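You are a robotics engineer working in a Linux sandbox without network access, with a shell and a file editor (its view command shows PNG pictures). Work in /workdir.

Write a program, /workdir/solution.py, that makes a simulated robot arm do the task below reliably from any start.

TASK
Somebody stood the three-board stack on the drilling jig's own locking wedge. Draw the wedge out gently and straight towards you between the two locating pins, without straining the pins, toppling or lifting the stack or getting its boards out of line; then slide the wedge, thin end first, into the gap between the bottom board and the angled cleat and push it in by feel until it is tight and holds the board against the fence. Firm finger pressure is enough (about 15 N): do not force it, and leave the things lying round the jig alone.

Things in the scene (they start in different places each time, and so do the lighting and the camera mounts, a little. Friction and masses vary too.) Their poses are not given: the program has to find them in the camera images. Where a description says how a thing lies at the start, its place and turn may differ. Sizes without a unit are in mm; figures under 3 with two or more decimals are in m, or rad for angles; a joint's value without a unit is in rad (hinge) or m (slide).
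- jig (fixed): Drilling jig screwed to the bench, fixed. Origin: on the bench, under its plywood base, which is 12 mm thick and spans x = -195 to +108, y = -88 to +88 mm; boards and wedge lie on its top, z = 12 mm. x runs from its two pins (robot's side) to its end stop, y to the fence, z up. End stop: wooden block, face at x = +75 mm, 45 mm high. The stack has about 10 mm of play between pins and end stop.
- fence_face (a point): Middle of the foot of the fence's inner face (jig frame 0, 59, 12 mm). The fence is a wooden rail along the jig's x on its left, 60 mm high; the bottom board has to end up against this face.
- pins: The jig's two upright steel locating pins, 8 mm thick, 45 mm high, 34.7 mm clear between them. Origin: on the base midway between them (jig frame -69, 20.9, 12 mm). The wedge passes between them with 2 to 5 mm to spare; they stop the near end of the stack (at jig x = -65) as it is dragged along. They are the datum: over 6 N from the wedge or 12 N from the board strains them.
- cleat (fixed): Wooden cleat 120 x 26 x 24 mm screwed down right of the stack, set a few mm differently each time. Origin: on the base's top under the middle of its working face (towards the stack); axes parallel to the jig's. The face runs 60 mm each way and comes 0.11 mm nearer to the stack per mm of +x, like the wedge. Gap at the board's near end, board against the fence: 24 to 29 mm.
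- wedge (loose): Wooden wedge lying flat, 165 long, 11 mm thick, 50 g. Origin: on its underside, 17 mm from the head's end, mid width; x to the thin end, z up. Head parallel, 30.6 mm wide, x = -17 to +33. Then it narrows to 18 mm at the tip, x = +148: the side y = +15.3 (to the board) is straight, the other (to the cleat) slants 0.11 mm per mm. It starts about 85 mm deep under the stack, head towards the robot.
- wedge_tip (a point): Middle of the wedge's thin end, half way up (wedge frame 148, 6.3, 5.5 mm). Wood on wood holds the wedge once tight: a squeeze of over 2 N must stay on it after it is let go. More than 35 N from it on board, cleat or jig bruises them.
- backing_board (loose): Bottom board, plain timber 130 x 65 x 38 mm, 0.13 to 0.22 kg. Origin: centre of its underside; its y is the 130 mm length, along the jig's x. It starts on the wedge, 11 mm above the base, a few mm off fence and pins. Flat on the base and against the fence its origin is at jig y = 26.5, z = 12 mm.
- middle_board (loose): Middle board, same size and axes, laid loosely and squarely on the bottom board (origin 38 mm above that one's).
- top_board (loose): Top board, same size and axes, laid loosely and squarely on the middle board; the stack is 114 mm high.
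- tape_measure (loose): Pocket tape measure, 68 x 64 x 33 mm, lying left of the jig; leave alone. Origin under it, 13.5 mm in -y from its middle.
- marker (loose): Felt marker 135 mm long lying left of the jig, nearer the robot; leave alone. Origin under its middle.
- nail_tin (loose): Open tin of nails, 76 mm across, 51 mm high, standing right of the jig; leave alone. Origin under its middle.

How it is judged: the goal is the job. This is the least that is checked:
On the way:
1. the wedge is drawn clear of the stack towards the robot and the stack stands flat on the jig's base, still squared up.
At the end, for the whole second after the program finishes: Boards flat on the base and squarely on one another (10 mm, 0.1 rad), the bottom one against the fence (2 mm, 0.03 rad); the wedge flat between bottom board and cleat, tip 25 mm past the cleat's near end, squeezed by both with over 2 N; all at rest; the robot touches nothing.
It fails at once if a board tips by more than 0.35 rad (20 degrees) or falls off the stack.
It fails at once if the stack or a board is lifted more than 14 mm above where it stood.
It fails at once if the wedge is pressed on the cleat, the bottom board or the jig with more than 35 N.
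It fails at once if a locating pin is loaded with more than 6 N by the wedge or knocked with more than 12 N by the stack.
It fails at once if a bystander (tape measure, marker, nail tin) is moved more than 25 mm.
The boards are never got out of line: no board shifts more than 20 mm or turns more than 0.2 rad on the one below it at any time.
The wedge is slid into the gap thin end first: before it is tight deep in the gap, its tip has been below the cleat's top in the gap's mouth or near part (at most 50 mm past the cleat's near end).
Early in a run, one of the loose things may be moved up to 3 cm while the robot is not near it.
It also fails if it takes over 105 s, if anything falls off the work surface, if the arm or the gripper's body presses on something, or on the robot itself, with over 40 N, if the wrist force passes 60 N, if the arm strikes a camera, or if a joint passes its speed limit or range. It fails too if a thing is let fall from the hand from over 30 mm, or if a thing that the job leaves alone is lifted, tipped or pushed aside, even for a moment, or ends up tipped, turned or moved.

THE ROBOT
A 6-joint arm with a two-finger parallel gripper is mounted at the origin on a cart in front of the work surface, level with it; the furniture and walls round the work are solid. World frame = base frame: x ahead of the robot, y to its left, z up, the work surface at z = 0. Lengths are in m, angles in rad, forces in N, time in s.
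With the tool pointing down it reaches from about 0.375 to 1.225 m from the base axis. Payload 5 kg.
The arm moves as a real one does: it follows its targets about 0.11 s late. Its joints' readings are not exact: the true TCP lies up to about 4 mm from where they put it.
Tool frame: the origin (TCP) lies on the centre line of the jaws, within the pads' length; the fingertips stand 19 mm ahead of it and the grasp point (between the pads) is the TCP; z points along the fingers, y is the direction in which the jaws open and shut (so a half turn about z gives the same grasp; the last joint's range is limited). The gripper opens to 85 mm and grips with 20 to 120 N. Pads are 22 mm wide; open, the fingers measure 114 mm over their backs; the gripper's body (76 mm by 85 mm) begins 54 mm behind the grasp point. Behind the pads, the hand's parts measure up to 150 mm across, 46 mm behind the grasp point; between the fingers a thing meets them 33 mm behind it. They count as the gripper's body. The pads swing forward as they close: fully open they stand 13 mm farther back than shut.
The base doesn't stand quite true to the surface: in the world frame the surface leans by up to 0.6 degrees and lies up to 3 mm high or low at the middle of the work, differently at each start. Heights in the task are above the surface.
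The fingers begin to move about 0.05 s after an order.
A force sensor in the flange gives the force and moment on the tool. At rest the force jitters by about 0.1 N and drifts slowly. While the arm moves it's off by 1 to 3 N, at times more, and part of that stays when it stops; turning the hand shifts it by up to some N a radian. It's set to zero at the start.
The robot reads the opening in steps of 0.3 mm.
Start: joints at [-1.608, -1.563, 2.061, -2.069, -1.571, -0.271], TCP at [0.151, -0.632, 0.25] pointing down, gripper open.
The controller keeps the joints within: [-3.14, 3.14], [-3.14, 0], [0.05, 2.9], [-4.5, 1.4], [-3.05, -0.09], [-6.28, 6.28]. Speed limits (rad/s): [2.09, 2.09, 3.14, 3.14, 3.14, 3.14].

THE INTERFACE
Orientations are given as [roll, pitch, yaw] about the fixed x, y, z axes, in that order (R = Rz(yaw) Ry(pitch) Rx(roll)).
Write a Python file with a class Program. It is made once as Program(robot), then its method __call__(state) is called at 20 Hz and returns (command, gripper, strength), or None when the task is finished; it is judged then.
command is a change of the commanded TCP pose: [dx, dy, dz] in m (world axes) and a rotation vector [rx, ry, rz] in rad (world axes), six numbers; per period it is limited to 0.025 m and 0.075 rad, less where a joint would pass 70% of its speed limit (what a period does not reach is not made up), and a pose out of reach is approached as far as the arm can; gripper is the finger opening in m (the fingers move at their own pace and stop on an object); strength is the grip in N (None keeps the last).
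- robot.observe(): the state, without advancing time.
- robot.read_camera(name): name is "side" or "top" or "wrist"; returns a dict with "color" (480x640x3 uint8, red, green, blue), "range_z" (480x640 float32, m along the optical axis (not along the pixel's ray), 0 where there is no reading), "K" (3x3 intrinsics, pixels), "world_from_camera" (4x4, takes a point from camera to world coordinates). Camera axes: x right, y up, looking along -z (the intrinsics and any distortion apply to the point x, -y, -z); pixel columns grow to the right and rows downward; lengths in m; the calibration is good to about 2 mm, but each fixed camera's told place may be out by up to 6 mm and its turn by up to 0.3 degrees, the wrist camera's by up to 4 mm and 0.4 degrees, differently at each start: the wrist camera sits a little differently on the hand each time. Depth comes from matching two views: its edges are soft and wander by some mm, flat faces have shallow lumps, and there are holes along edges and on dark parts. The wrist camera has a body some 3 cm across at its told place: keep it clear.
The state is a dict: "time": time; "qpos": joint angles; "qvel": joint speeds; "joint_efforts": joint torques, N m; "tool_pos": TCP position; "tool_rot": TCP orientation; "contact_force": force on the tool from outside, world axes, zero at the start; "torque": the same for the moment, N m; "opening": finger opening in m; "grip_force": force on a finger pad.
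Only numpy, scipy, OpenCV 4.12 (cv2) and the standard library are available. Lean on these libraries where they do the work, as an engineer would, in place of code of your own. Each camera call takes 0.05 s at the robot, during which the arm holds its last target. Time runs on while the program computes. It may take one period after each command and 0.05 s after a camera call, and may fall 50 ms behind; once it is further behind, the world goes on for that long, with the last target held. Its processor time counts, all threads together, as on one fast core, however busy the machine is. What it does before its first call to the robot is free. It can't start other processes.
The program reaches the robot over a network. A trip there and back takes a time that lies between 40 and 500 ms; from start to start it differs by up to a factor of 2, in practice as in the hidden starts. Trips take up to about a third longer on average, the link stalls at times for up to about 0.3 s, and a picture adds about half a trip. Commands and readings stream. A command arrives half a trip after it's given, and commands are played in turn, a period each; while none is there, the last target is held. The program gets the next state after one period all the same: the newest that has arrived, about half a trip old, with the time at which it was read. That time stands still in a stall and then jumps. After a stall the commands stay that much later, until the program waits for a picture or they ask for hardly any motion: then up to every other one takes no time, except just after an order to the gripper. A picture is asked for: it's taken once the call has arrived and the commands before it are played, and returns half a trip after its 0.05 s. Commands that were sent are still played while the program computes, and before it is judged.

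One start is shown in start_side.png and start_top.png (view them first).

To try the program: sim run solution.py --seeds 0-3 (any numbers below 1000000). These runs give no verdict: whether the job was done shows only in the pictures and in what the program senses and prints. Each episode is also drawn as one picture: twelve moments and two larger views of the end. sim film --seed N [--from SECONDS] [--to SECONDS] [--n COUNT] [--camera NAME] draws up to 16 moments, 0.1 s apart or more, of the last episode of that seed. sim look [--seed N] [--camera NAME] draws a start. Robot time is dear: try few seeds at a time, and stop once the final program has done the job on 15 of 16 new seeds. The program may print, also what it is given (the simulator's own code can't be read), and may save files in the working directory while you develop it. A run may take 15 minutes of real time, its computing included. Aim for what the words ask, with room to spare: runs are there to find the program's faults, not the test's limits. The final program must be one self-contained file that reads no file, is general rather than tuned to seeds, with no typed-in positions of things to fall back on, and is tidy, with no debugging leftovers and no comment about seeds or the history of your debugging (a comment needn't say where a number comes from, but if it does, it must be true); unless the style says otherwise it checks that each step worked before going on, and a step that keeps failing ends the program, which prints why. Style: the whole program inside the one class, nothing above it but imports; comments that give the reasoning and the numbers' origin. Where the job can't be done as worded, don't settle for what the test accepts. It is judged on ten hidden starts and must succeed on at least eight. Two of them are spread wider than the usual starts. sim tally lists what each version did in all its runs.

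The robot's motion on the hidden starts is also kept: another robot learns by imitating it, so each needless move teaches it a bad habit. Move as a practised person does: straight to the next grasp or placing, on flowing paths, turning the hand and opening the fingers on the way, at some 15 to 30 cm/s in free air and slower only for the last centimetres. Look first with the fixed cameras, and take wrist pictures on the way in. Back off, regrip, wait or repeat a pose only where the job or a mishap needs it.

View /workdir/start_side.png

View /workdir/start_top.png

```bash
cd /workdir; ls -la; sim --help; sim run --help; sim look --help; sim film --help; nproc; python3 -c "import matplotlib; print(matplotlib.__version__)"
```

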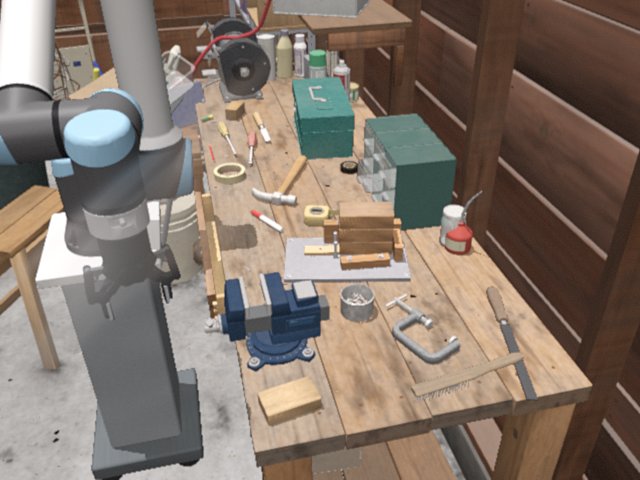

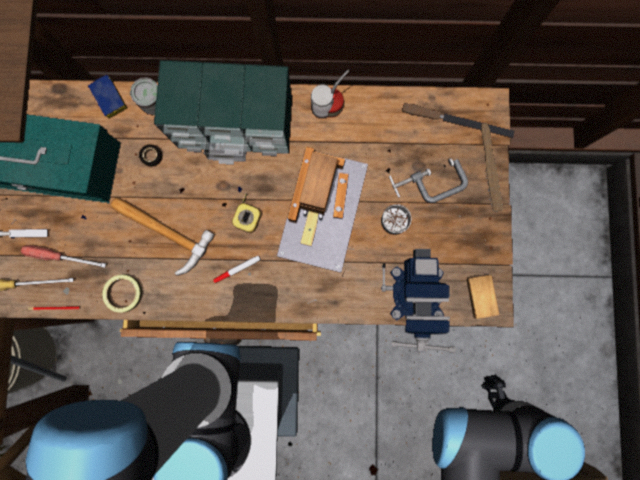

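```text
total 984
drwxr-xr-x  3 agent agent   4096 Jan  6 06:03 .
drwxr-xr-x 23 root  root    4096 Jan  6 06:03 ..
drwxr-xr-x  2 agent agent   4096 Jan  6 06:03 pics
-rw-r--r--  1 agent agent 470215 Jan  1  1970 start_side.png
-rw-r--r--  1 agent agent 522980 Jan  1  1970 start_top.png
usage: sim [-h] {run,look,film,tally} ...

positional arguments:
  {run,look,film,tally}

options:
  -h, --help            show this help message and exit
usage: sim run [-h] [--seeds SEEDS] [--film] program

positional arguments:
  program

options:
  -h, --help     show this help message and exit
  --seeds SEEDS
  --film
usage: sim look [-h] [--seed SEED] [--camera CAMERA]

options:
  -h, --help       show this help message and exit
  --seed SEED
  --camera CAMERA
usage: sim film [-h] [--seed SEED] [--from START] [--to STOP] [--n N]
                [--camera CAMERA]

options:
  -h, --help       show this help message and exit
  --seed SEED
  --from START
  --to STOP
  --n N
  --camera CAMERA
4
Traceback (most recent call last):
  File "<string>", line 1, in <module>
    import matplotlib; print(matplotlib.__version__)
    ^^^^^^^^^^^^^^^^^
ModuleNotFoundError: No module named 'matplotlib'
```

```bash
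cd /workdir; mkdir -p d; cat > probe.py <<'E'
import numpy as np, pickle, time, os
class Program:
    def __init__(s, robot):
        s.r=robot
    def __call__(s, st):
        d={'st':st}
        print(st)
        for n in ('top','side','wrist'):
            d[n]=s.r.read_camera(n); print(n, s.r.observe()['time'], d[n].keys())
        i=0
        while os.path.exists(f'd/p{i}.pkl'): i+=1
        pickle.dump(d,open(f'd/p{i}.pkl','wb'))
        print('saved',i)
        for n in ('top','side','wrist'): print(d[n]['K'],d[n]['world_from_camera'])
        return None
E
time sim run probe.py --seeds 0-5; ls pics d
```

```text
seed 0: ran (1.92 s)
  peaks (forces smoothed over 0.04 s; joint_speed as a share of its limit): {'wrist_N': 0.03, 'joint_speed': 0.0}
  printed:
    {'time': 0.0, 'qpos': array([-1.6080056 , -1.56330289,  2.06121036, -2.06879781, -1.57080066,
           -0.27101442]), 'qvel': array([ 0.00044714, -0.0002004 , -0.00043893, -0.00099414,  0.00067314,
           -0.00011334]), 'joint_efforts': array([-1.54869490e-01, -4.17566292e+01, -4.15769666e+01, -4.14425065e+00,
           -6.78348142e-03,  2.24247577e-03]), 'tool_pos': array([ 0.15057996, -0.63232965,  0.25034125]), 'tool_rot': array([ 3.14156331e+00, -8.94167372e-05, -1.33699118e+00]), 'contact_force': array([0., 0., 0.]), 'torque': array([-3.11766288e-05, -4.38665128e-04,  2.65353098e-04]), 'grip_force': 0.0, 'opening': 0.085408}
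    top 0.15 dict_keys(['color', 'range_z', 'K', 'world_from_camera'])
    side 0.375 dict_keys(['color', 'range_z', 'K', 'world_from_camera'])
    wrist 0.5583 dict_keys(['color', 'range_z', 'K', 'world_from_camera'])
    saved 0
    [[522.06778672   0.         322.30217382]
     [  0.         522.06778672 229.14983074]
     [  0.           0.           1.        ]] [[ 0.00265292  0.99303491 -0.11779065  0.3827842 ]
     [-0.99998985  0.00220538 -0.00392961 -0.24558168]
     [-0.00364247  0.11779988  0.99303067  1.3945904 ]
     [ 0.          0.          0.          1.        ]]
    [[606.91200737   0.         317.44707749]
     [  0.         606.91200737 234.36813297]
     [  0.           0.           1.        ]] [[ 0.96821229  0.15198033 -0.19866286  0.23329746]
     [-0.24917666  0.51677625 -0.81905635 -1.44276577]
     [-0.02181621  0.84252258  0.53821907  0.86345474]
     [ 0.          0.          0.          1.        ]]
    [[405.66511866   0.         329.21016154]
     [  0.         405.66511866 242.07540847]
     [  0.           0.           1.        ]] [[-9.72692925e-01  2.23667329e-01  6.19790198e-02  1.47319450e-01]
     [-2.32095163e-01 -9.38006012e-01 -2.57442336e-01 -7.00776303e-01]
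     [ 5.55253638e-04 -2.64797369e-01  9.64303917e-01  3.72696319e-01]
     [ 0.00000000e+00  0.00000000e+00  0.00000000e+00  1.00000000e+00]]
seed 1: ran (2.01 s)
  peaks (forces smoothed over 0.04 s; joint_speed as a share of its limit): {'wrist_N': 0.03, 'joint_speed': 0.0}
  printed:
    {'time': 0.0, 'qpos': array([-1.60799881, -1.56329676,  2.06120117, -2.06880466, -1.57079869,
           -0.27099693]), 'qvel': array([ 0.00025121,  0.0003863 , -0.00117688,  0.00041959,  0.00100295,
            0.00048084]), 'joint_efforts': array([ 3.93552629e-01, -4.22435406e+01, -4.14299433e+01, -4.13037621e+00,
            1.53083827e-02,  5.06691104e-03]), 'tool_pos': array([ 0.15058451, -0.63233593,  0.25034395]), 'tool_rot': array([ 3.14156256e+00, -9.95035202e-05, -1.33700188e+00]), 'contact_force': array([0., 0., 0.]), 'torque': array([0.00508438, 0.00338939, 0.00191585]), 'grip_force': 0.0, 'opening': 0.085408}
    top 0.175 dict_keys(['color', 'range_z', 'K', 'world_from_camera'])
    side 0.4 dict_keys(['color', 'range_z', 'K', 'world_from_camera'])
    wrist 0.6417 dict_keys(['color', 'range_z', 'K', 'world_from_camera'])
    saved 1
    [[522.06778672   0.         322.30217382]
     [  0.         522.06778672 229.14983074]
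     [  0.           0.           1.        ]] [[-0.01919414  0.99617614 -0.08523314  0.39381038]
     [-0.99980047 -0.0186522   0.00715018 -0.24775025]
     [ 0.00553305  0.08535337  0.99633538  1.38834588]
     [ 0.          0.          0.          1.        ]]
    [[606.91200737   0.         317.44707749]
     [  0.         606.91200737 234.36813297]
     [  0.           0.           1.        ]] [[ 0.9722247   0.1469408  -0.18217444  0.25812035]
     [-0.23340644  0.55104968 -0.80116521 -1.43246088]
     [-0.01733669  0.82143329  0.57004104  0.89329393]
     [ 0.          0.          0.          1.        ]]
    [[405.66511866   0.         329.21016154]
     [  0.         405.66511866 242.07540847]
     [  0.           0.           1.        ]] [[-9.72692934e-01  2.23667300e-01  6.19789937e-02  1.47324556e-01]
     [-2.32095128e-01 -9.38005941e-01 -2.57442627e-01 -7.00775502e-01]
     [ 5.55167083e-04 -2.64797647e-01  9.64303841e-01  3.72694631e-01]
     [ 0.00000000e+00  0.00000000e+00  0.00000000e+00  1.00000000e+00]]
seed 2: ran (2.23 s)
  peaks (forces smoothed over 0.04 s; joint_speed as a share of its limit): {'wrist_N': 0.03, 'joint_speed': 0.0}
  printed:
    {'time': 0.0, 'qpos': array([-1.60798992, -1.5632965 ,  2.0612055 , -2.06879882, -1.57080591,
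           -0.27099134]), 'qvel': array([-3.88375777e-04, -3.76820161e-04,  7.26656123e-05,  7.90634471e-04,
           -3.48173738e-04, -5.09868036e-04]), 'joint_efforts': array([-2.80083752e-01, -4.16575108e+01, -4.16119862e+01, -4.14756164e+00,
           -9.90460924e-03, -3.98599263e-03]), 'tool_pos': array([ 0.15058833, -0.6323306 ,  0.2503404 ]), 'tool_rot': array([ 3.14155839e+00, -8.75233525e-05, -1.33699858e+00]), 'contact_force': array([0., 0., 0.]), 'torque': array([-7.80509750e-05,  7.38649081e-04,  5.57010436e-04]), 'grip_force': 0.0, 'opening': 0.085408}
    top 0.2083 dict_keys(['color', 'range_z', 'K', 'world_from_camera'])
    side 0.5 dict_keys(['color', 'range_z', 'K', 'world_from_camera'])
    wrist 0.8333 dict_keys(['color', 'range_z', 'K', 'world_from_camera'])
    saved 2
    [[522.06778672   0.         322.30217382]
     [  0.         522.06778672 229.14983074]
     [  0.           0.           1.        ]] [[-0.02926726  0.99278881 -0.11624886  0.36609984]
     [-0.99948482 -0.03059877 -0.00968553 -0.26585763]
     [-0.01317276  0.11590551  0.99317289  1.41528475]
     [ 0.          0.          0.          1.        ]]
    [[606.91200737   0.         317.44707749]
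     [  0.         606.91200737 234.36813297]
     [  0.           0.           1.        ]] [[ 0.97113231  0.13849072 -0.19422246  0.25425915]
     [-0.23809555  0.51299625 -0.82470925 -1.44411407]
     [-0.01457919  0.8471453   0.53116126  0.87630299]
     [ 0.          0.          0.          1.        ]]
    [[405.66511866   0.         329.21016154]
     [  0.         405.66511866 242.07540847]
     [  0.           0.           1.        ]] [[-9.72692938e-01  2.23667285e-01  6.19789745e-02  1.47325010e-01]
     [-2.32095108e-01 -9.38005972e-01 -2.57442532e-01 -7.00774322e-01]
     [ 5.55175987e-04 -2.64797550e-01  9.64303868e-01  3.72695427e-01]
     [ 0.00000000e+00  0.00000000e+00  0.00000000e+00  1.00000000e+00]]
seed 3: ran (2.22 s)
  peaks (forces smoothed over 0.04 s; joint_speed as a share of its limit): {'wrist_N': 0.03, 'joint_speed': 0.0}
  printed:
    {'time': 0.0, 'qpos': array([-1.60799645, -1.5632977 ,  2.06119871, -2.06879925, -1.57078967,
           -0.27100016]), 'qvel': array([ 1.25523761e-04,  2.26877176e-04,  1.69103590e-04,  2.31227655e-04,
           -3.25034340e-05, -4.82611918e-04]), 'joint_efforts': array([-5.15110962e-01, -4.19437142e+01, -4.15266321e+01, -4.13355470e+00,
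           -2.48280604e-02, -6.40566726e-04]), 'tool_pos': array([ 0.15058845, -0.63233546,  0.25034542]), 'tool_rot': array([ 3.14157179e+00, -9.99727994e-05, -1.33699629e+00]), 'contact_force': array([0., 0., 0.]), 'torque': array([-0.00400265,  0.00062692,  0.00305132]), 'grip_force': 0.0, 'opening': 0.085408}
    top 0.2167 dict_keys(['color', 'range_z', 'K', 'world_from_camera'])
    side 0.5333 dict_keys(['color', 'range_z', 'K', 'world_from_camera'])
    wrist 0.825 dict_keys(['color', 'range_z', 'K', 'world_from_camera'])
    saved 3
    [[522.06778672   0.         322.30217382]
     [  0.         522.06778672 229.14983074]
     [  0.           0.           1.        ]] [[-0.01240823  0.99375731 -0.11087134  0.36985192]
     [-0.99989947 -0.01309228 -0.00544382 -0.2605181 ]
     [-0.0068614   0.11079264  0.99381986  1.40725305]
     [ 0.          0.          0.          1.        ]]
    [[606.91200737   0.         317.44707749]
     [  0.         606.91200737 234.36813297]
     [  0.           0.           1.        ]] [[ 0.97280118  0.09767947 -0.21003947  0.22405107]
     [-0.22914408  0.53858487 -0.81081399 -1.44298577]
     [ 0.0339242   0.83689011  0.54631867  0.87356218]
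     [ 0.          0.          0.          1.        ]]
    [[405.66511866   0.         329.21016154]
     [  0.         405.66511866 242.07540847]
     [  0.           0.           1.        ]] [[-9.72692902e-01  2.23667430e-01  6.19790270e-02  1.47321039e-01]
     [-2.32095262e-01 -9.38005928e-01 -2.57442552e-01 -7.00777057e-01]
     [ 5.55180759e-04 -2.64797582e-01  9.64303859e-01  3.72694967e-01]
     [ 0.00000000e+00  0.00000000e+00  0.00000000e+00  1.00000000e+00]]
seed 4: ran (2.21 s)
  peaks (forces smoothed over 0.04 s; joint_speed as a share of its limit): {'wrist_N': 0.03, 'joint_speed': 0.0}
  printed:
    {'time': 0.0, 'qpos': array([-1.60799717, -1.56329647,  2.06120346, -2.06879383, -1.57079732,
           -0.27100065]), 'qvel': array([ 0.00019448,  0.00045901, -0.00011863, -0.00056289,  0.00028815,
           -0.00018986]), 'joint_efforts': array([ 3.24769276e-01, -4.23352738e+01, -4.14095189e+01, -4.12666390e+00,
           -1.18785108e-04, -2.97153536e-03]), 'tool_pos': array([ 0.15058607, -0.63233153,  0.25034105]), 'tool_rot': array([ 3.14156746e+00, -8.69402975e-05, -1.33699653e+00]), 'contact_force': array([0., 0., 0.]), 'torque': array([ 0.00071004, -0.00132801,  0.00621443]), 'grip_force': 0.0, 'opening': 0.085408}
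    top 0.2167 dict_keys(['color', 'range_z', 'K', 'world_from_camera'])
    side 0.5167 dict_keys(['color', 'range_z', 'K', 'world_from_camera'])
    wrist 0.825 dict_keys(['color', 'range_z', 'K', 'world_from_camera'])
    saved 5
    [[522.06778672   0.         322.30217382]
     [  0.         522.06778672 229.14983074]
     [  0.           0.           1.        ]] [[-0.03274907  0.99293327 -0.11406582  0.39264741]
     [-0.99943987 -0.03174777  0.01058437 -0.24785928]
     [ 0.00688824  0.11434856  0.99341681  1.38771393]
     [ 0.          0.          0.          1.        ]]
    [[606.91200737   0.         317.44707749]
     [  0.         606.91200737 234.36813297]
     [  0.           0.           1.        ]] [[ 0.97214427  0.11964005 -0.20154846  0.24500945]
     [-0.23404772  0.54151468 -0.80745496 -1.43010029]
     [ 0.0125375   0.83213467  0.55443187  0.89781351]
     [ 0.          0.          0.          1.        ]]
    [[405.66511866   0.         329.21016154]
     [  0.         405.66511866 242.07540847]
     [  0.           0.           1.        ]] [[-9.72692943e-01  2.23667206e-01  6.19791811e-02  1.47326534e-01]
     [-2.32095087e-01 -9.38005950e-01 -2.57442632e-01 -7.00774991e-01]
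     [ 5.55366354e-04 -2.64797695e-01  9.64303828e-01  3.72694410e-01]
     [ 0.00000000e+00  0.00000000e+00  0.00000000e+00  1.00000000e+00]]
seed 5: ran (2.01 s)
  peaks (forces smoothed over 0.04 s; joint_speed as a share of its limit): {'wrist_N': 0.05, 'joint_speed': 0.0}
  printed:
    {'time': 0.0, 'qpos': array([-1.60799578, -1.56330355,  2.06120169, -2.06880958, -1.57079603,
           -0.27100894]), 'qvel': array([ 3.51848887e-04,  7.81086231e-04,  6.82520187e-06, -1.08652316e-03,
            8.68583476e-04,  1.54459832e-04]), 'joint_efforts': array([-2.55275353e-01, -4.15561070e+01, -4.16512223e+01, -4.14596587e+00,
           -1.23514668e-02,  2.58797864e-03]), 'tool_pos': array([ 0.15058713, -0.63233607,  0.25034847]), 'tool_rot': array([ 3.14156213e+00, -1.10993051e-04, -1.33698684e+00]), 'contact_force': array([0., 0., 0.]), 'torque': array([-0.00598071, -0.00210348, -0.00051024]), 'grip_force': 0.0, 'opening': 0.085408}
    top 0.175 dict_keys(['color', 'range_z', 'K', 'world_from_camera'])
    side 0.4167 dict_keys(['color', 'range_z', 'K', 'world_from_camera'])
    wrist 0.6333 dict_keys(['color', 'range_z', 'K', 'world_from_camera'])
    saved 4
    [[522.06778672   0.         322.30217382]
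     [  0.         522.06778672 229.14983074]
     [  0.           0.           1.        ]] [[-0.01978279  0.99189645 -0.12549933  0.35919195]
     [-0.9997799  -0.02050283 -0.00444817 -0.2622652 ]
     [-0.00698521  0.12538371  0.99208373  1.4130957 ]
     [ 0.          0.          0.          1.        ]]
    [[606.91200737   0.         317.44707749]
     [  0.         606.91200737 234.36813297]
     [  0.           0.           1.        ]] [[ 0.97567633  0.13255096 -0.17460224  0.26184641]
     [-0.21835198  0.51697535 -0.82768285 -1.45062594]
     [-0.0194451   0.84567531  0.53334337  0.86533819]
     [ 0.          0.          0.          1.        ]]
    [[405.66511866   0.         329.21016154]
     [  0.         405.66511866 242.07540847]
     [  0.           0.           1.        ]] [[-9.72692947e-01  2.23667240e-01  6.19790099e-02  1.47321519e-01]
     [-2.32095074e-01 -9.38006009e-01 -2.57442427e-01 -7.00775142e-01]
     [ 5.55246701e-04 -2.64797456e-01  9.64303894e-01  3.72696262e-01]
     [ 0.00000000e+00  0.00000000e+00  0.00000000e+00  1.00000000e+00]]
6 run
d:
p0.pkl
p1.pkl
p2.pkl
p3.pkl
p4.pkl
p5.pkl

pics:

real	0m17.698s
user	0m0.026s
sys	0m0.004s
```

```bash
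cd /workdir; cat > v.py <<'E'
import numpy as np, pickle, cv2
def cloud(c):
    K=c['K'];z=c['range_z'];v,u=np.mgrid[:480,:640]
    p=np.stack([(u-K[0,2])/K[0,0]*z,-(v-K[1,2])/K[1,1]*z,-z],-1)
    T=c['world_from_camera']
    return p@T[:3,:3].T+T[:3,3]
def hm(c,lo=-0.01,hi=0.14):
    P=cloud(c);h=np.clip((P[...,2]-lo)/(hi-lo),0,1)
    im=cv2.applyColorMap((h*255).astype(np.uint8),cv2.COLORMAP_TURBO);im[c['range_z']==0]=0
    return im
if __name__=='__main__':
    rows=[];rows2=[]
    for i in range(6):
        d=pickle.load(open(f'd/p{i}.pkl','rb'))
        c=d['top'];s=np.s_[110:310,220:420]
        rows.append(np.vstack([cv2.resize(x[s],None,fx=2,fy=2,interpolation=cv2.INTER_CUBIC) for x in (c['color'][...,::-1],hm(c))]))
        c=d['side'];s=np.s_[150:350,240:440]
        rows2.append(np.vstack([cv2.resize(x[s],None,fx=2,fy=2,interpolation=cv2.INTER_CUBIC) for x in (c['color'][...,::-1],hm(c))]))
    cv2.imwrite('a.png',np.vstack([np.hstack(rows[:3]),np.hstack(rows[3:])]))
    cv2.imwrite('b.png',np.vstack([np.hstack(rows2[:3]),np.hstack(rows2[3:])]))
    cv2.imwrite('c.png',np.hstack([d['wrist']['color'][...,::-1],hm(d['wrist'],-0.8,0.4)]))
E
python3 v.py
```

View /workdir/a.png

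View /workdir/b.png

View /workdir/c.png

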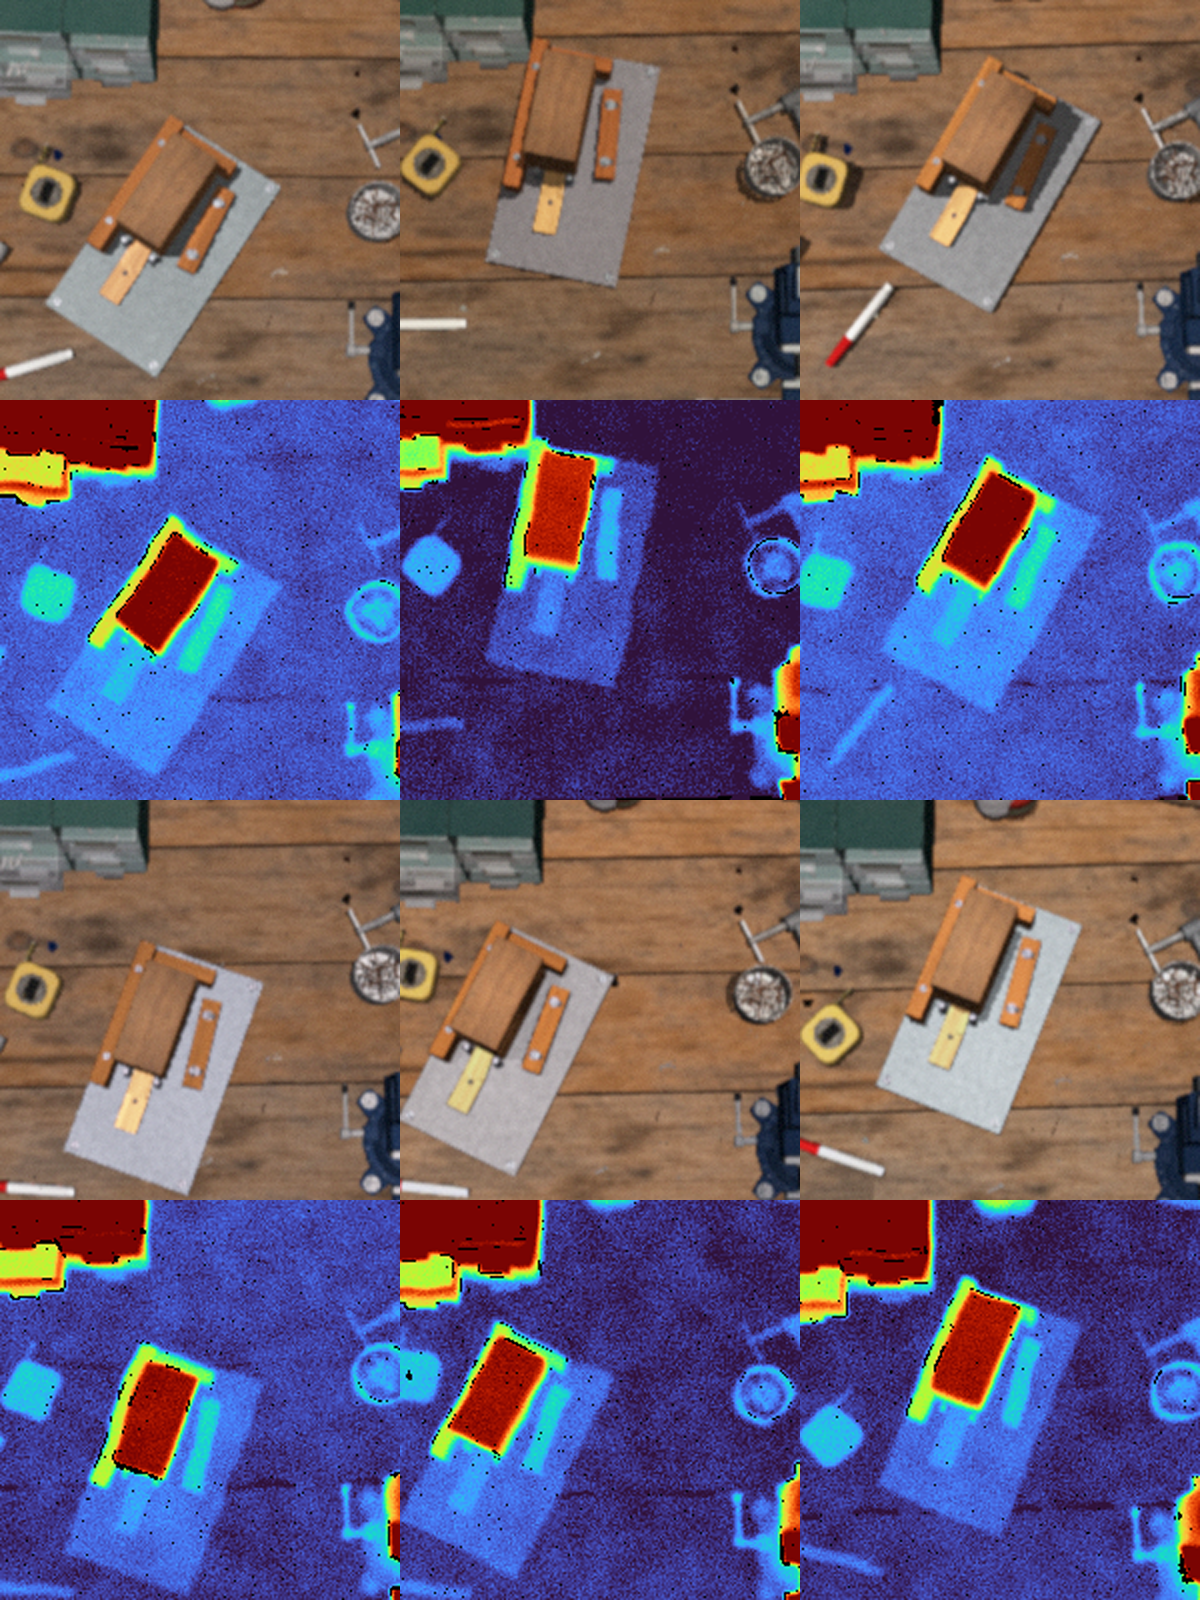

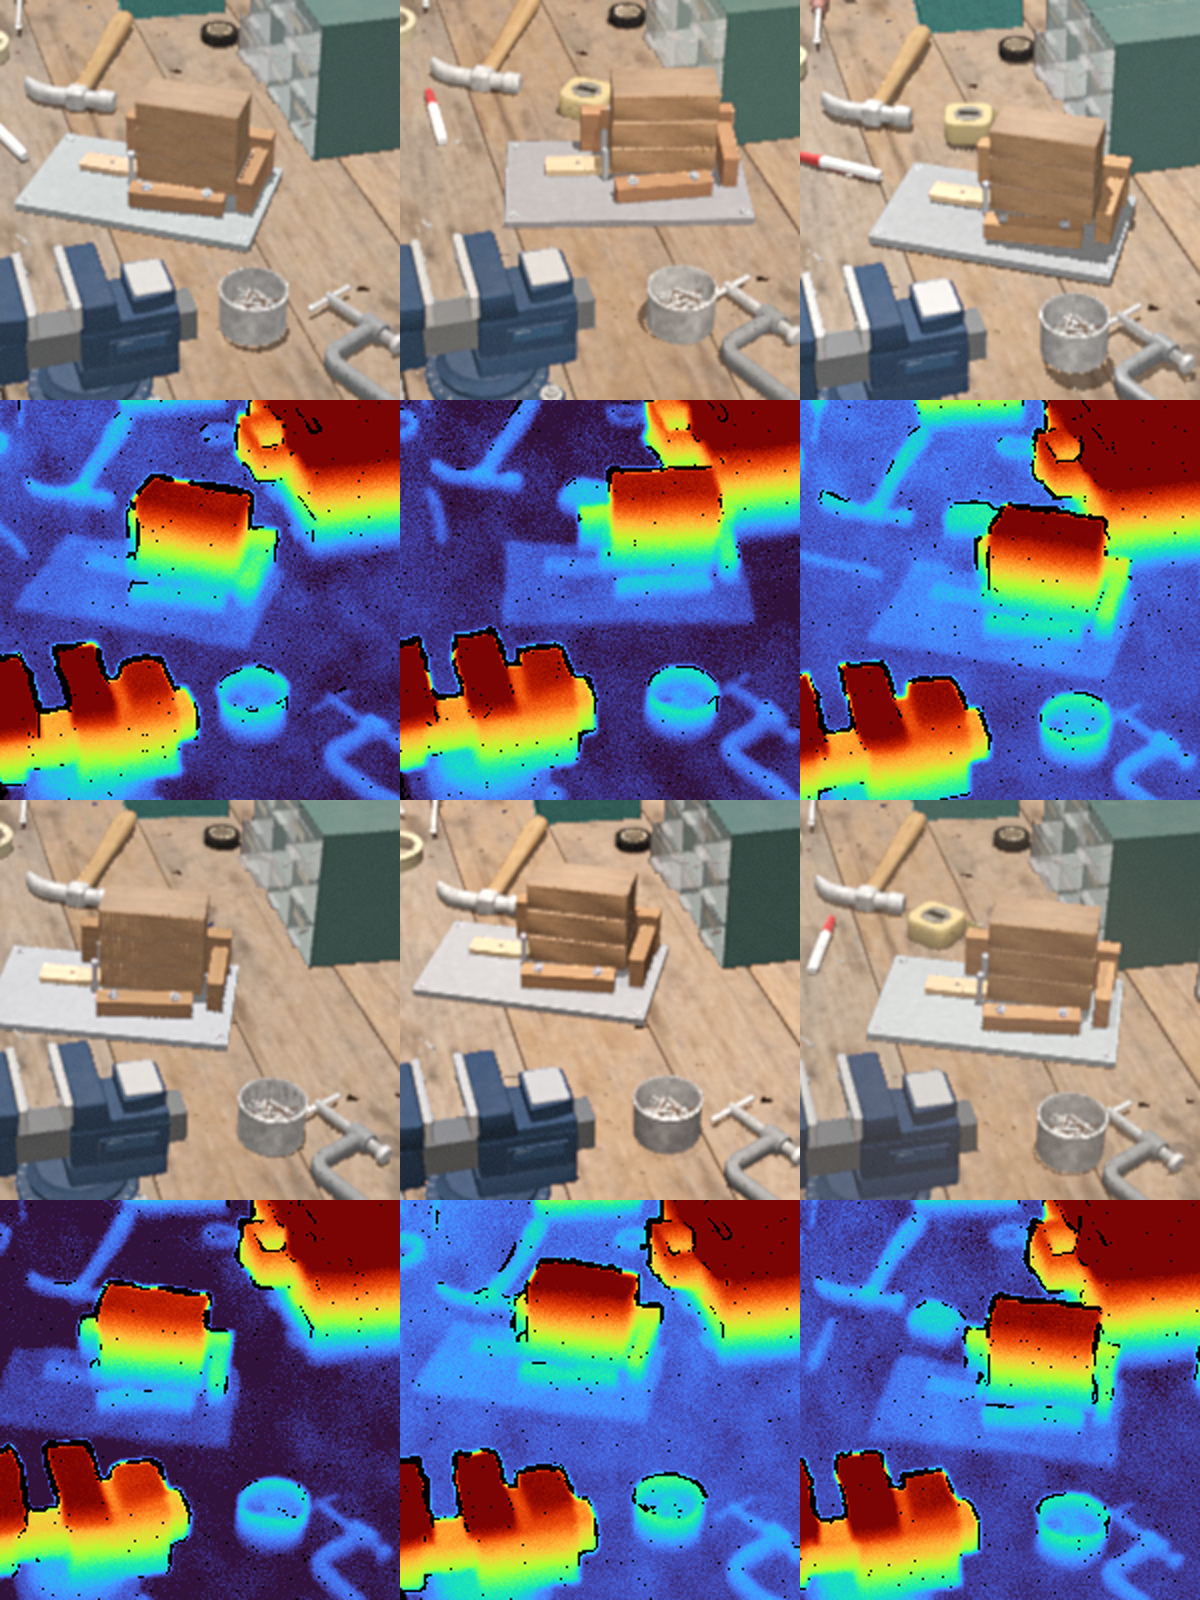

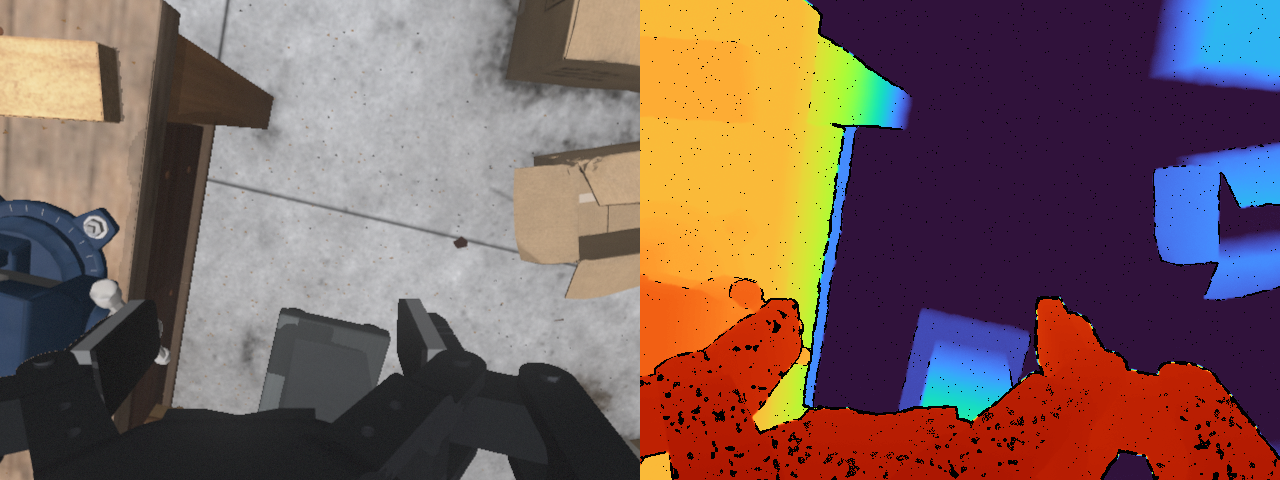

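```bash
cd /workdir; cat > k.py <<'E'
import numpy as np, pickle, cv2, time
from scipy.spatial.transform import Rotation as R
from scipy.optimize import least_squares
from v import cloud
a=[0,-.6127,-.57155,0,0,0];d=[.1807,0,0,.17415,.11985,.11655+.154];al=[np.pi/2,0,0,np.pi/2,-np.pi/2,0]
def fk(q,all=False):
    T=np.diag([-1.,-1,1,1]);o=[]
    for i in range(6):
        c,s,ca,sa=np.cos(q[i]),np.sin(q[i]),np.cos(al[i]),np.sin(al[i])
        T=T@np.array([[c,-s*ca,s*sa,a[i]*c],[s,c*ca,-c*sa,a[i]*s],[0,sa,ca,d[i]],[0,0,0,1]]);o.append(T)
    return o if all else T
q0=np.array([-1.608, -1.563, 2.061, -2.069, -1.571, -0.271])
print(fk(q0).round(3), R.from_matrix(fk(q0)[:3,:3]).as_euler('xyz'))
off=(R.from_matrix(fk(q0)[:3,:3]).inv()*R.from_euler('xyz',[np.pi,0,-1.337]))
def ik(p,r):
    f=lambda q:np.r_[fk(q)[:3,3]-p,(R.from_matrix(fk(q)[:3,:3])*off*r.inv()).as_rotvec()]
    return least_squares(f,[-.7,-1.5,2.4,-2.4,-1.57,0]).x
for i in range(6):
    c=pickle.load(open(f'd/p{i}.pkl','rb'))['top']
    P=cloud(c);C=c['world_from_camera'][:3,3]
    m=(c['range_z']>0)&(abs(P[...,2])<.04)&(P[...,0]>.35)
    z0=np.median(P[m][:,2]);P=C+(P-C)*C[2]/(C[2]-z0)
    m=((P[...,2]>.11)&(P[...,2]<.16)&(c['range_z']>0)).astype(np.uint8)
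    m=cv2.morphologyEx(m,cv2.MORPH_CLOSE,np.ones((3,3)))
    n,l,st,_=cv2.connectedComponentsWithStats(m)
    for j in range(1,n):
        if st[j,4]<500: continue
        Q=P[(l==j)&(c['range_z']>0)];rc=cv2.minAreaRect(Q[:,:2].astype(np.float32))
        if abs(max(rc[1])-.13)<.02 and abs(min(rc[1])-.065)<.02:
            w,V=np.linalg.eigh(np.cov(Q[:,:2].T));ax=V[:,1]*np.sign(V[0,1]);yaw=np.arctan2(ax[1],ax[0]);ce=Q.mean(0)
            print(i,round(z0,4),ce.round(3),np.round(rc[1],3),np.degrees(yaw).round(1))
            for t in (0,10,15,20):
                p=np.r_[ce[:2]-ax*.225,.033];r=R.from_euler('xyz',[np.pi,-np.radians(t),yaw]);q=ik(p,r)
                o=fk(q,1);print('   ',t,np.hypot(*p[:2]).round(3),q.round(2),np.linalg.norm(o[2][:3,3]-o[0][:3,3]).round(3))
    if i==0:
        H=np.zeros((28,20))
        Q=P[c['range_z']>0];ix=((Q[:,0]-.2)/.03).astype(int);iy=((Q[:,1]+.7)/.03).astype(int);k=(ix>=0)&(ix<20)&(iy>=0)&(iy<28)&(Q[:,0]>.2)
        np.maximum.at(H,(iy[k],ix[k]),Q[k,2]);np.set_printoptions(linewidth=200);print((H*1000).astype(int))
E
python3 k.py
```

```text
[[-0.973 -0.232 -0.     0.151]
 [-0.232  0.973 -0.    -0.633]
 [ 0.    -0.    -1.     0.25 ]
 [ 0.     0.     0.     1.   ]] [-3.14145094e+00 -2.50762194e-04 -2.90779637e+00]
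0 0.0059 [ 0.59  -0.194  0.134] [0.07  0.135] -32.9
    0 0.408 [-0.62 -1.65  2.67 -2.59 -1.57 -0.04] 0.277
    10 0.408 [-0.62 -1.65  2.77 -2.86 -1.56 -0.05] 0.225
    15 0.408 [-0.63 -1.63  2.81 -3.02 -1.56 -0.05] 0.199
    20 0.408 [-0.63 -1.58  2.86 -3.2  -1.55 -0.05] 0.174
[[  0   0   0   2  33  32  33  33   3   3   3   4   3  29  34  36  34  33  33  34]
 [295   0   0   2  29  32  32  30   4   1   0   2   4   3   1  19  24  16   6   3]
 [349  27   0  14   8   8   8   2   3   1   2   2   3   2   6  21  17  23  18   1]
 [343 141   0 103 105  84  34  18  17  11   3   7   6   5  21  19   2   0   3   8]
 [  0 143   0 150 152 153 155 115 116  97  20   3   4   5  23  11   5  14   2   1]
 [  0  88 113 156 152 154 155 136 139 131  21   4   6  11  22  22  25  18   3   1]
 [538  90 108 155 153 152 155 137 138 128   4  24  34  36  15   4  24  13   5   6]
 [534  15   0 153 152 151 156 136 119  92   5  31  28  38  30  18  19   5   4   2]
 [  0   0   0   4  19  12  39  23  34   6   5  32  32  32  26  15  16   7   6   2]
 [  0   0   0   2   5   5  33  17  41   7  10   3  27  26   3   6   5   2   5   6]
 [  0   0   0   2   5   5   5   3   3   4   4   2   5   2   1   7   1   4   4   4]
 [  0   0   0   1   4   4   4   4   6   5   5   5   6   8   4   5   5   5   3   1]
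 [  0   0   0   0   5   4   4   6   3   2   7   8  12  19  13   5   5   4   6   3]
 [  0   0   0   4   8   5   6   6   6   3   9  16  20  20  45  19   7   5   5   6]
 [  0   0   0   3   6   6   7   6   5  13  15  38  42  42 128  61   5   5   4   9]
 [  0   0   0   3   7   4  10  12  16  15  39  41 139 141 143 109  43   5   4   4]
 [  0   0   0   5   7   6  16  14  19  18  38 141 142 142 140 137  78  30   4   5]
 [  0   0   0   3   7  16  18  18  18  16 141 143 144 143 141  97  70   9 200 202]
 [  0   0   0   5   5  12  17  17  20  25  29 143 143 137  76  21   8   7 198 205]
 [  0   0   0   9   5   4  18  18  26  29  25  77 101  71   8   4   5   8 187 207]
 [805 225 217   6   9   5   8  20  19  19  24  76  50   6   5   6   5   7 190 206]
 [845 840 249   6   8   9  15  12  20  16  13   8  36  42  39   7   7 122 202 207]
 [853 848 256  10   8  17  19   9  14   7   6   8  40  42  39   8   9 130 186 206]
 [854 847 258   5   8  20   6   8   7   5   6   7  34  39  33   6   4 126 200 208]
 [844 837 249   4   6  23  12   8   8  34  33  29   8  10   5   5   3 119 185 206]
 [802 756 191   5   9  19  10  11  32  34  34  20   3   4   8   7   5   2 192 206]
 [  0  48   0   5   6   5   8  30  32  26  29   9   6   7   9   7   9   6 183 205]
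 [  0   0   0   8   7   8   7  27  12   7  31  30   8  10   6   5   7  10 130 206]]
1 -0.0077 [ 0.663 -0.204  0.133] [0.067 0.134] -11.0
    0 0.471 [-0.73 -1.53  2.56 -2.6  -1.57 -0.54] 0.34
    10 0.471 [-0.79 -1.55  2.66 -2.82 -1.47 -0.59] 0.287
    15 0.471 [-0.82 -1.54  2.7  -2.94 -1.42 -0.62] 0.26
    20 0.471 [-0.86 -1.52  2.75 -3.08 -1.36 -0.64] 0.234
2 0.0072 [ 0.656 -0.237  0.134] [0.072 0.131] -30.4
    0 0.478 [-0.63 -1.52  2.55 -2.6  -1.57 -0.1 ] 0.348
    10 0.478 [-0.65 -1.52  2.64 -2.86 -1.55 -0.11] 0.295
    15 0.478 [-0.65 -1.51  2.69 -3.01 -1.54 -0.12] 0.27
    20 0.478 [-0.66 -1.47  2.73 -3.18 -1.53 -0.12] 0.245
3 0.0002 [ 0.539 -0.191  0.134] [0.07  0.134] -18.8
    0 0.347 [-0.88 -1.8   2.78 -2.55 -1.57 -0.55] 0.218
    10 0.347 [-0.97 -1.87  2.88 -2.72 -1.47 -0.64] 0.161
    15 0.347 [-1.04 -1.89  2.93 -2.81 -1.4  -0.69] 0.132
    20 0.347 [-1.11 -1.92  2.98 -2.88 -1.33 -0.76] 0.103
4 -0.0012 [ 0.581 -0.124  0.134] [0.07  0.132] -29.3
    0 0.385 [-0.51 -1.7   2.71 -2.58 -1.57  0.  ] 0.255
    10 0.385 [-0.51 -1.7   2.8  -2.85 -1.57  0.01] 0.203
    15 0.385 [-0.5  -1.68  2.85 -3.   -1.57  0.01] 0.178
    20 0.385 [-0.5  -1.62  2.89 -3.19 -1.57  0.01] 0.153
5 -0.0031 [ 0.65  -0.227  0.134] [0.068 0.134] -24.6
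    0 0.465 [-0.67 -1.54  2.57 -2.6  -1.57 -0.25] 0.334
    10 0.465 [-0.7  -1.55  2.67 -2.86 -1.52 -0.27] 0.28
    15 0.465 [-0.72 -1.54  2.72 -3.   -1.5  -0.28] 0.253
    20 0.465 [-0.74 -1.5   2.76 -3.16 -1.47 -0.3 ] 0.227
```

```bash
cd /workdir; cat > probe2.py <<'E'
import numpy as np, pickle, cv2, os
from scipy.spatial.transform import Rotation as R
class Program:
    def __init__(s, robot):
        s.r=robot; s.g=s.run(); s.open=.085
    def __call__(s, st):
        s.st=st
        c=next(s.g,None)
        return None if c is None else (c,s.open,40)
    def to(s,p,r):
        c=np.r_[p-s.p,(r*s.rot.inv()).as_rotvec()];s.p=p;s.rot=r;return c
    def move(s,p,r,T,via=None):
        p0,r0=s.p,s.rot;rv=(r*r0.inv()).as_rotvec();n=int(T*20);via=(p0+p)/2 if via is None else via
        for i in range(1,n+1):
            u=i/n;u=u*u*(3-2*u)
            yield s.to((1-u)**2*p0+2*u*(1-u)*via+u*u*p,R.from_rotvec(rv*u)*r0)
    def snap(s,k,n='wrist'):
        c=s.r.read_camera(n);c['st']=s.r.observe();c['cmd']=(s.p,s.rot.as_matrix());s.D[k]=c
    def run(s):
        s.D={};s.p=s.st['tool_pos'].copy();s.rot=R.from_euler('xyz',s.st['tool_rot'])
        s.snap('top','top');c=s.D['top']
        K=c['K'];z=c['range_z'];v,u=np.mgrid[:480,:640];T=c['world_from_camera']
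        P=np.stack([(u-K[0,2])/K[0,0]*z,-(v-K[1,2])/K[1,1]*z,-z],-1)@T[:3,:3].T+T[:3,3];C=T[:3,3]
        m=(z>0)&(abs(P[...,2])<.04)&(P[...,0]>.35)
        z0=np.median(P[m][:,2]);P=C+(P-C)*C[2]/(C[2]-z0)
        m=((P[...,2]>.11)&(P[...,2]<.16)&(z>0)).astype(np.uint8)
        m=cv2.morphologyEx(m,cv2.MORPH_CLOSE,np.ones((3,3)))
        n,l,st,_=cv2.connectedComponentsWithStats(m)
        for j in range(1,n):
            if st[j,4]<500: continue
            Q=P[(l==j)&(z>0)];rc=cv2.minAreaRect(Q[:,:2].astype(np.float32))
            if abs(max(rc[1])-.13)<.02 and abs(min(rc[1])-.065)<.02:
                w,V=np.linalg.eigh(np.cov(Q[:,:2].T));ax=V[:,1]*np.sign(V[0,1]);yaw=np.arctan2(ax[1],ax[0]);ce=Q.mean(0)
        Rj=R.from_euler('z',yaw);o=np.r_[ce[:2],0]-Rj.apply([.004,.022,0]);s.D['jig']=(o,yaw)
        J=lambda *p:o+Rj.apply(np.array(p)/1000)
        r=R.from_euler('xyz',[np.pi,-np.radians(6),yaw])
        p=J(-130,-25,130);via=(s.p+p)/2;via[2]=.26
        yield from s.move(p,r,2.8,via)
        s.snap('w0')
        for i in range(20): yield np.zeros(6)
        s.snap('w1')
        s.open=.046
        yield from s.move(J(-122,20,60),r,1)
        for i in range(20): yield np.zeros(6)
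        s.snap('w2');s.snap('side','side')
        yield from s.move(J(-228,20,45),r,1.5)
        s.open=.0306
        for i in range(20): yield np.zeros(6)
        s.snap('w3');s.snap('top2','top');print(s.st['qpos'],s.st['contact_force'],s.st['tool_pos']-s.p)
        pickle.dump(s.D,open('d/q_%d_%d.pkl'%(o[0]*1000,-o[1]*1000),'wb'));print(o,yaw)
E
sim run probe2.py --seeds 0-3; ls pics d
```

```text
seed 0: ran (11.12 s)
  peaks (forces smoothed over 0.04 s; joint_speed as a share of its limit): {'wrist_N': 0.67, 'joint_speed': 0.26}
  printed:
    [-0.62819031 -1.71470203  2.73191527 -2.69259963 -1.56513928 -0.05383823] [-7.29185318 -1.77424663 -1.32098214] [ 8.09269321e-06 -5.06809929e-06  7.56440932e-06]
    [ 0.57494901 -0.21009571  0.        ] -0.5740469618486828
seed 1: ran (11.38 s)
  peaks (forces smoothed over 0.04 s; joint_speed as a share of its limit): {'wrist_N': 1.08, 'joint_speed': 0.24}
  printed:
    [-0.77602272 -1.59186487  2.62309352 -2.68948265 -1.51312106 -0.5816049 ] [2.32627005 7.39141797 0.67542724] [9.37345839e-07 2.42304744e-06 1.34447580e-06]
    [ 0.65515281 -0.22450697  0.        ] -0.1918957555153176
seed 2: ran (11.97 s, 0.05 s of it while the program computed)
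  peaks (forces smoothed over 0.04 s; joint_speed as a share of its limit): {'wrist_N': 0.69, 'joint_speed': 0.26}
  printed:
    [-0.64682129 -1.57252963  2.6109925  -2.71330327 -1.55867227 -0.11567742] [0.44991543 1.13156576 0.11324919] [ 2.13788856e-07 -6.12265711e-06  8.95759962e-06]
    [ 0.64149739 -0.25403407  0.        ] -0.5305270425074672
seed 3: ran (11.92 s, 0.06 s of it while the program computed)
  peaks (forces smoothed over 0.04 s; joint_speed as a share of its limit): {'wrist_N': 0.6, 'joint_speed': 0.21}
  printed:
    [-0.95275023 -1.91878792  2.83501231 -2.57202797 -1.50957754 -0.62277519] [-1.82861062 -0.06954683 -0.03842611] [-4.57397269e-06 -1.89805211e-06 -4.15270755e-08]
    [ 0.52768472 -0.2109392   0.        ] -0.3273562222162898
seed 0 drawn, picture: /workdir/pics/film_10_0.png
seed 1 drawn, picture: /workdir/pics/film_10_1.png
seed 2 drawn, picture: /workdir/pics/film_10_2.png
seed 3 drawn, picture: /workdir/pics/film_10_3.png
4 run
d:
p0.pkl
p1.pkl
p2.pkl
p3.pkl
p4.pkl
p5.pkl
q_527_210.pkl
q_574_210.pkl
q_641_254.pkl
q_655_224.pkl

pics:
film_10_0.png
film_10_1.png
film_10_2.png
film_10_3.png
```

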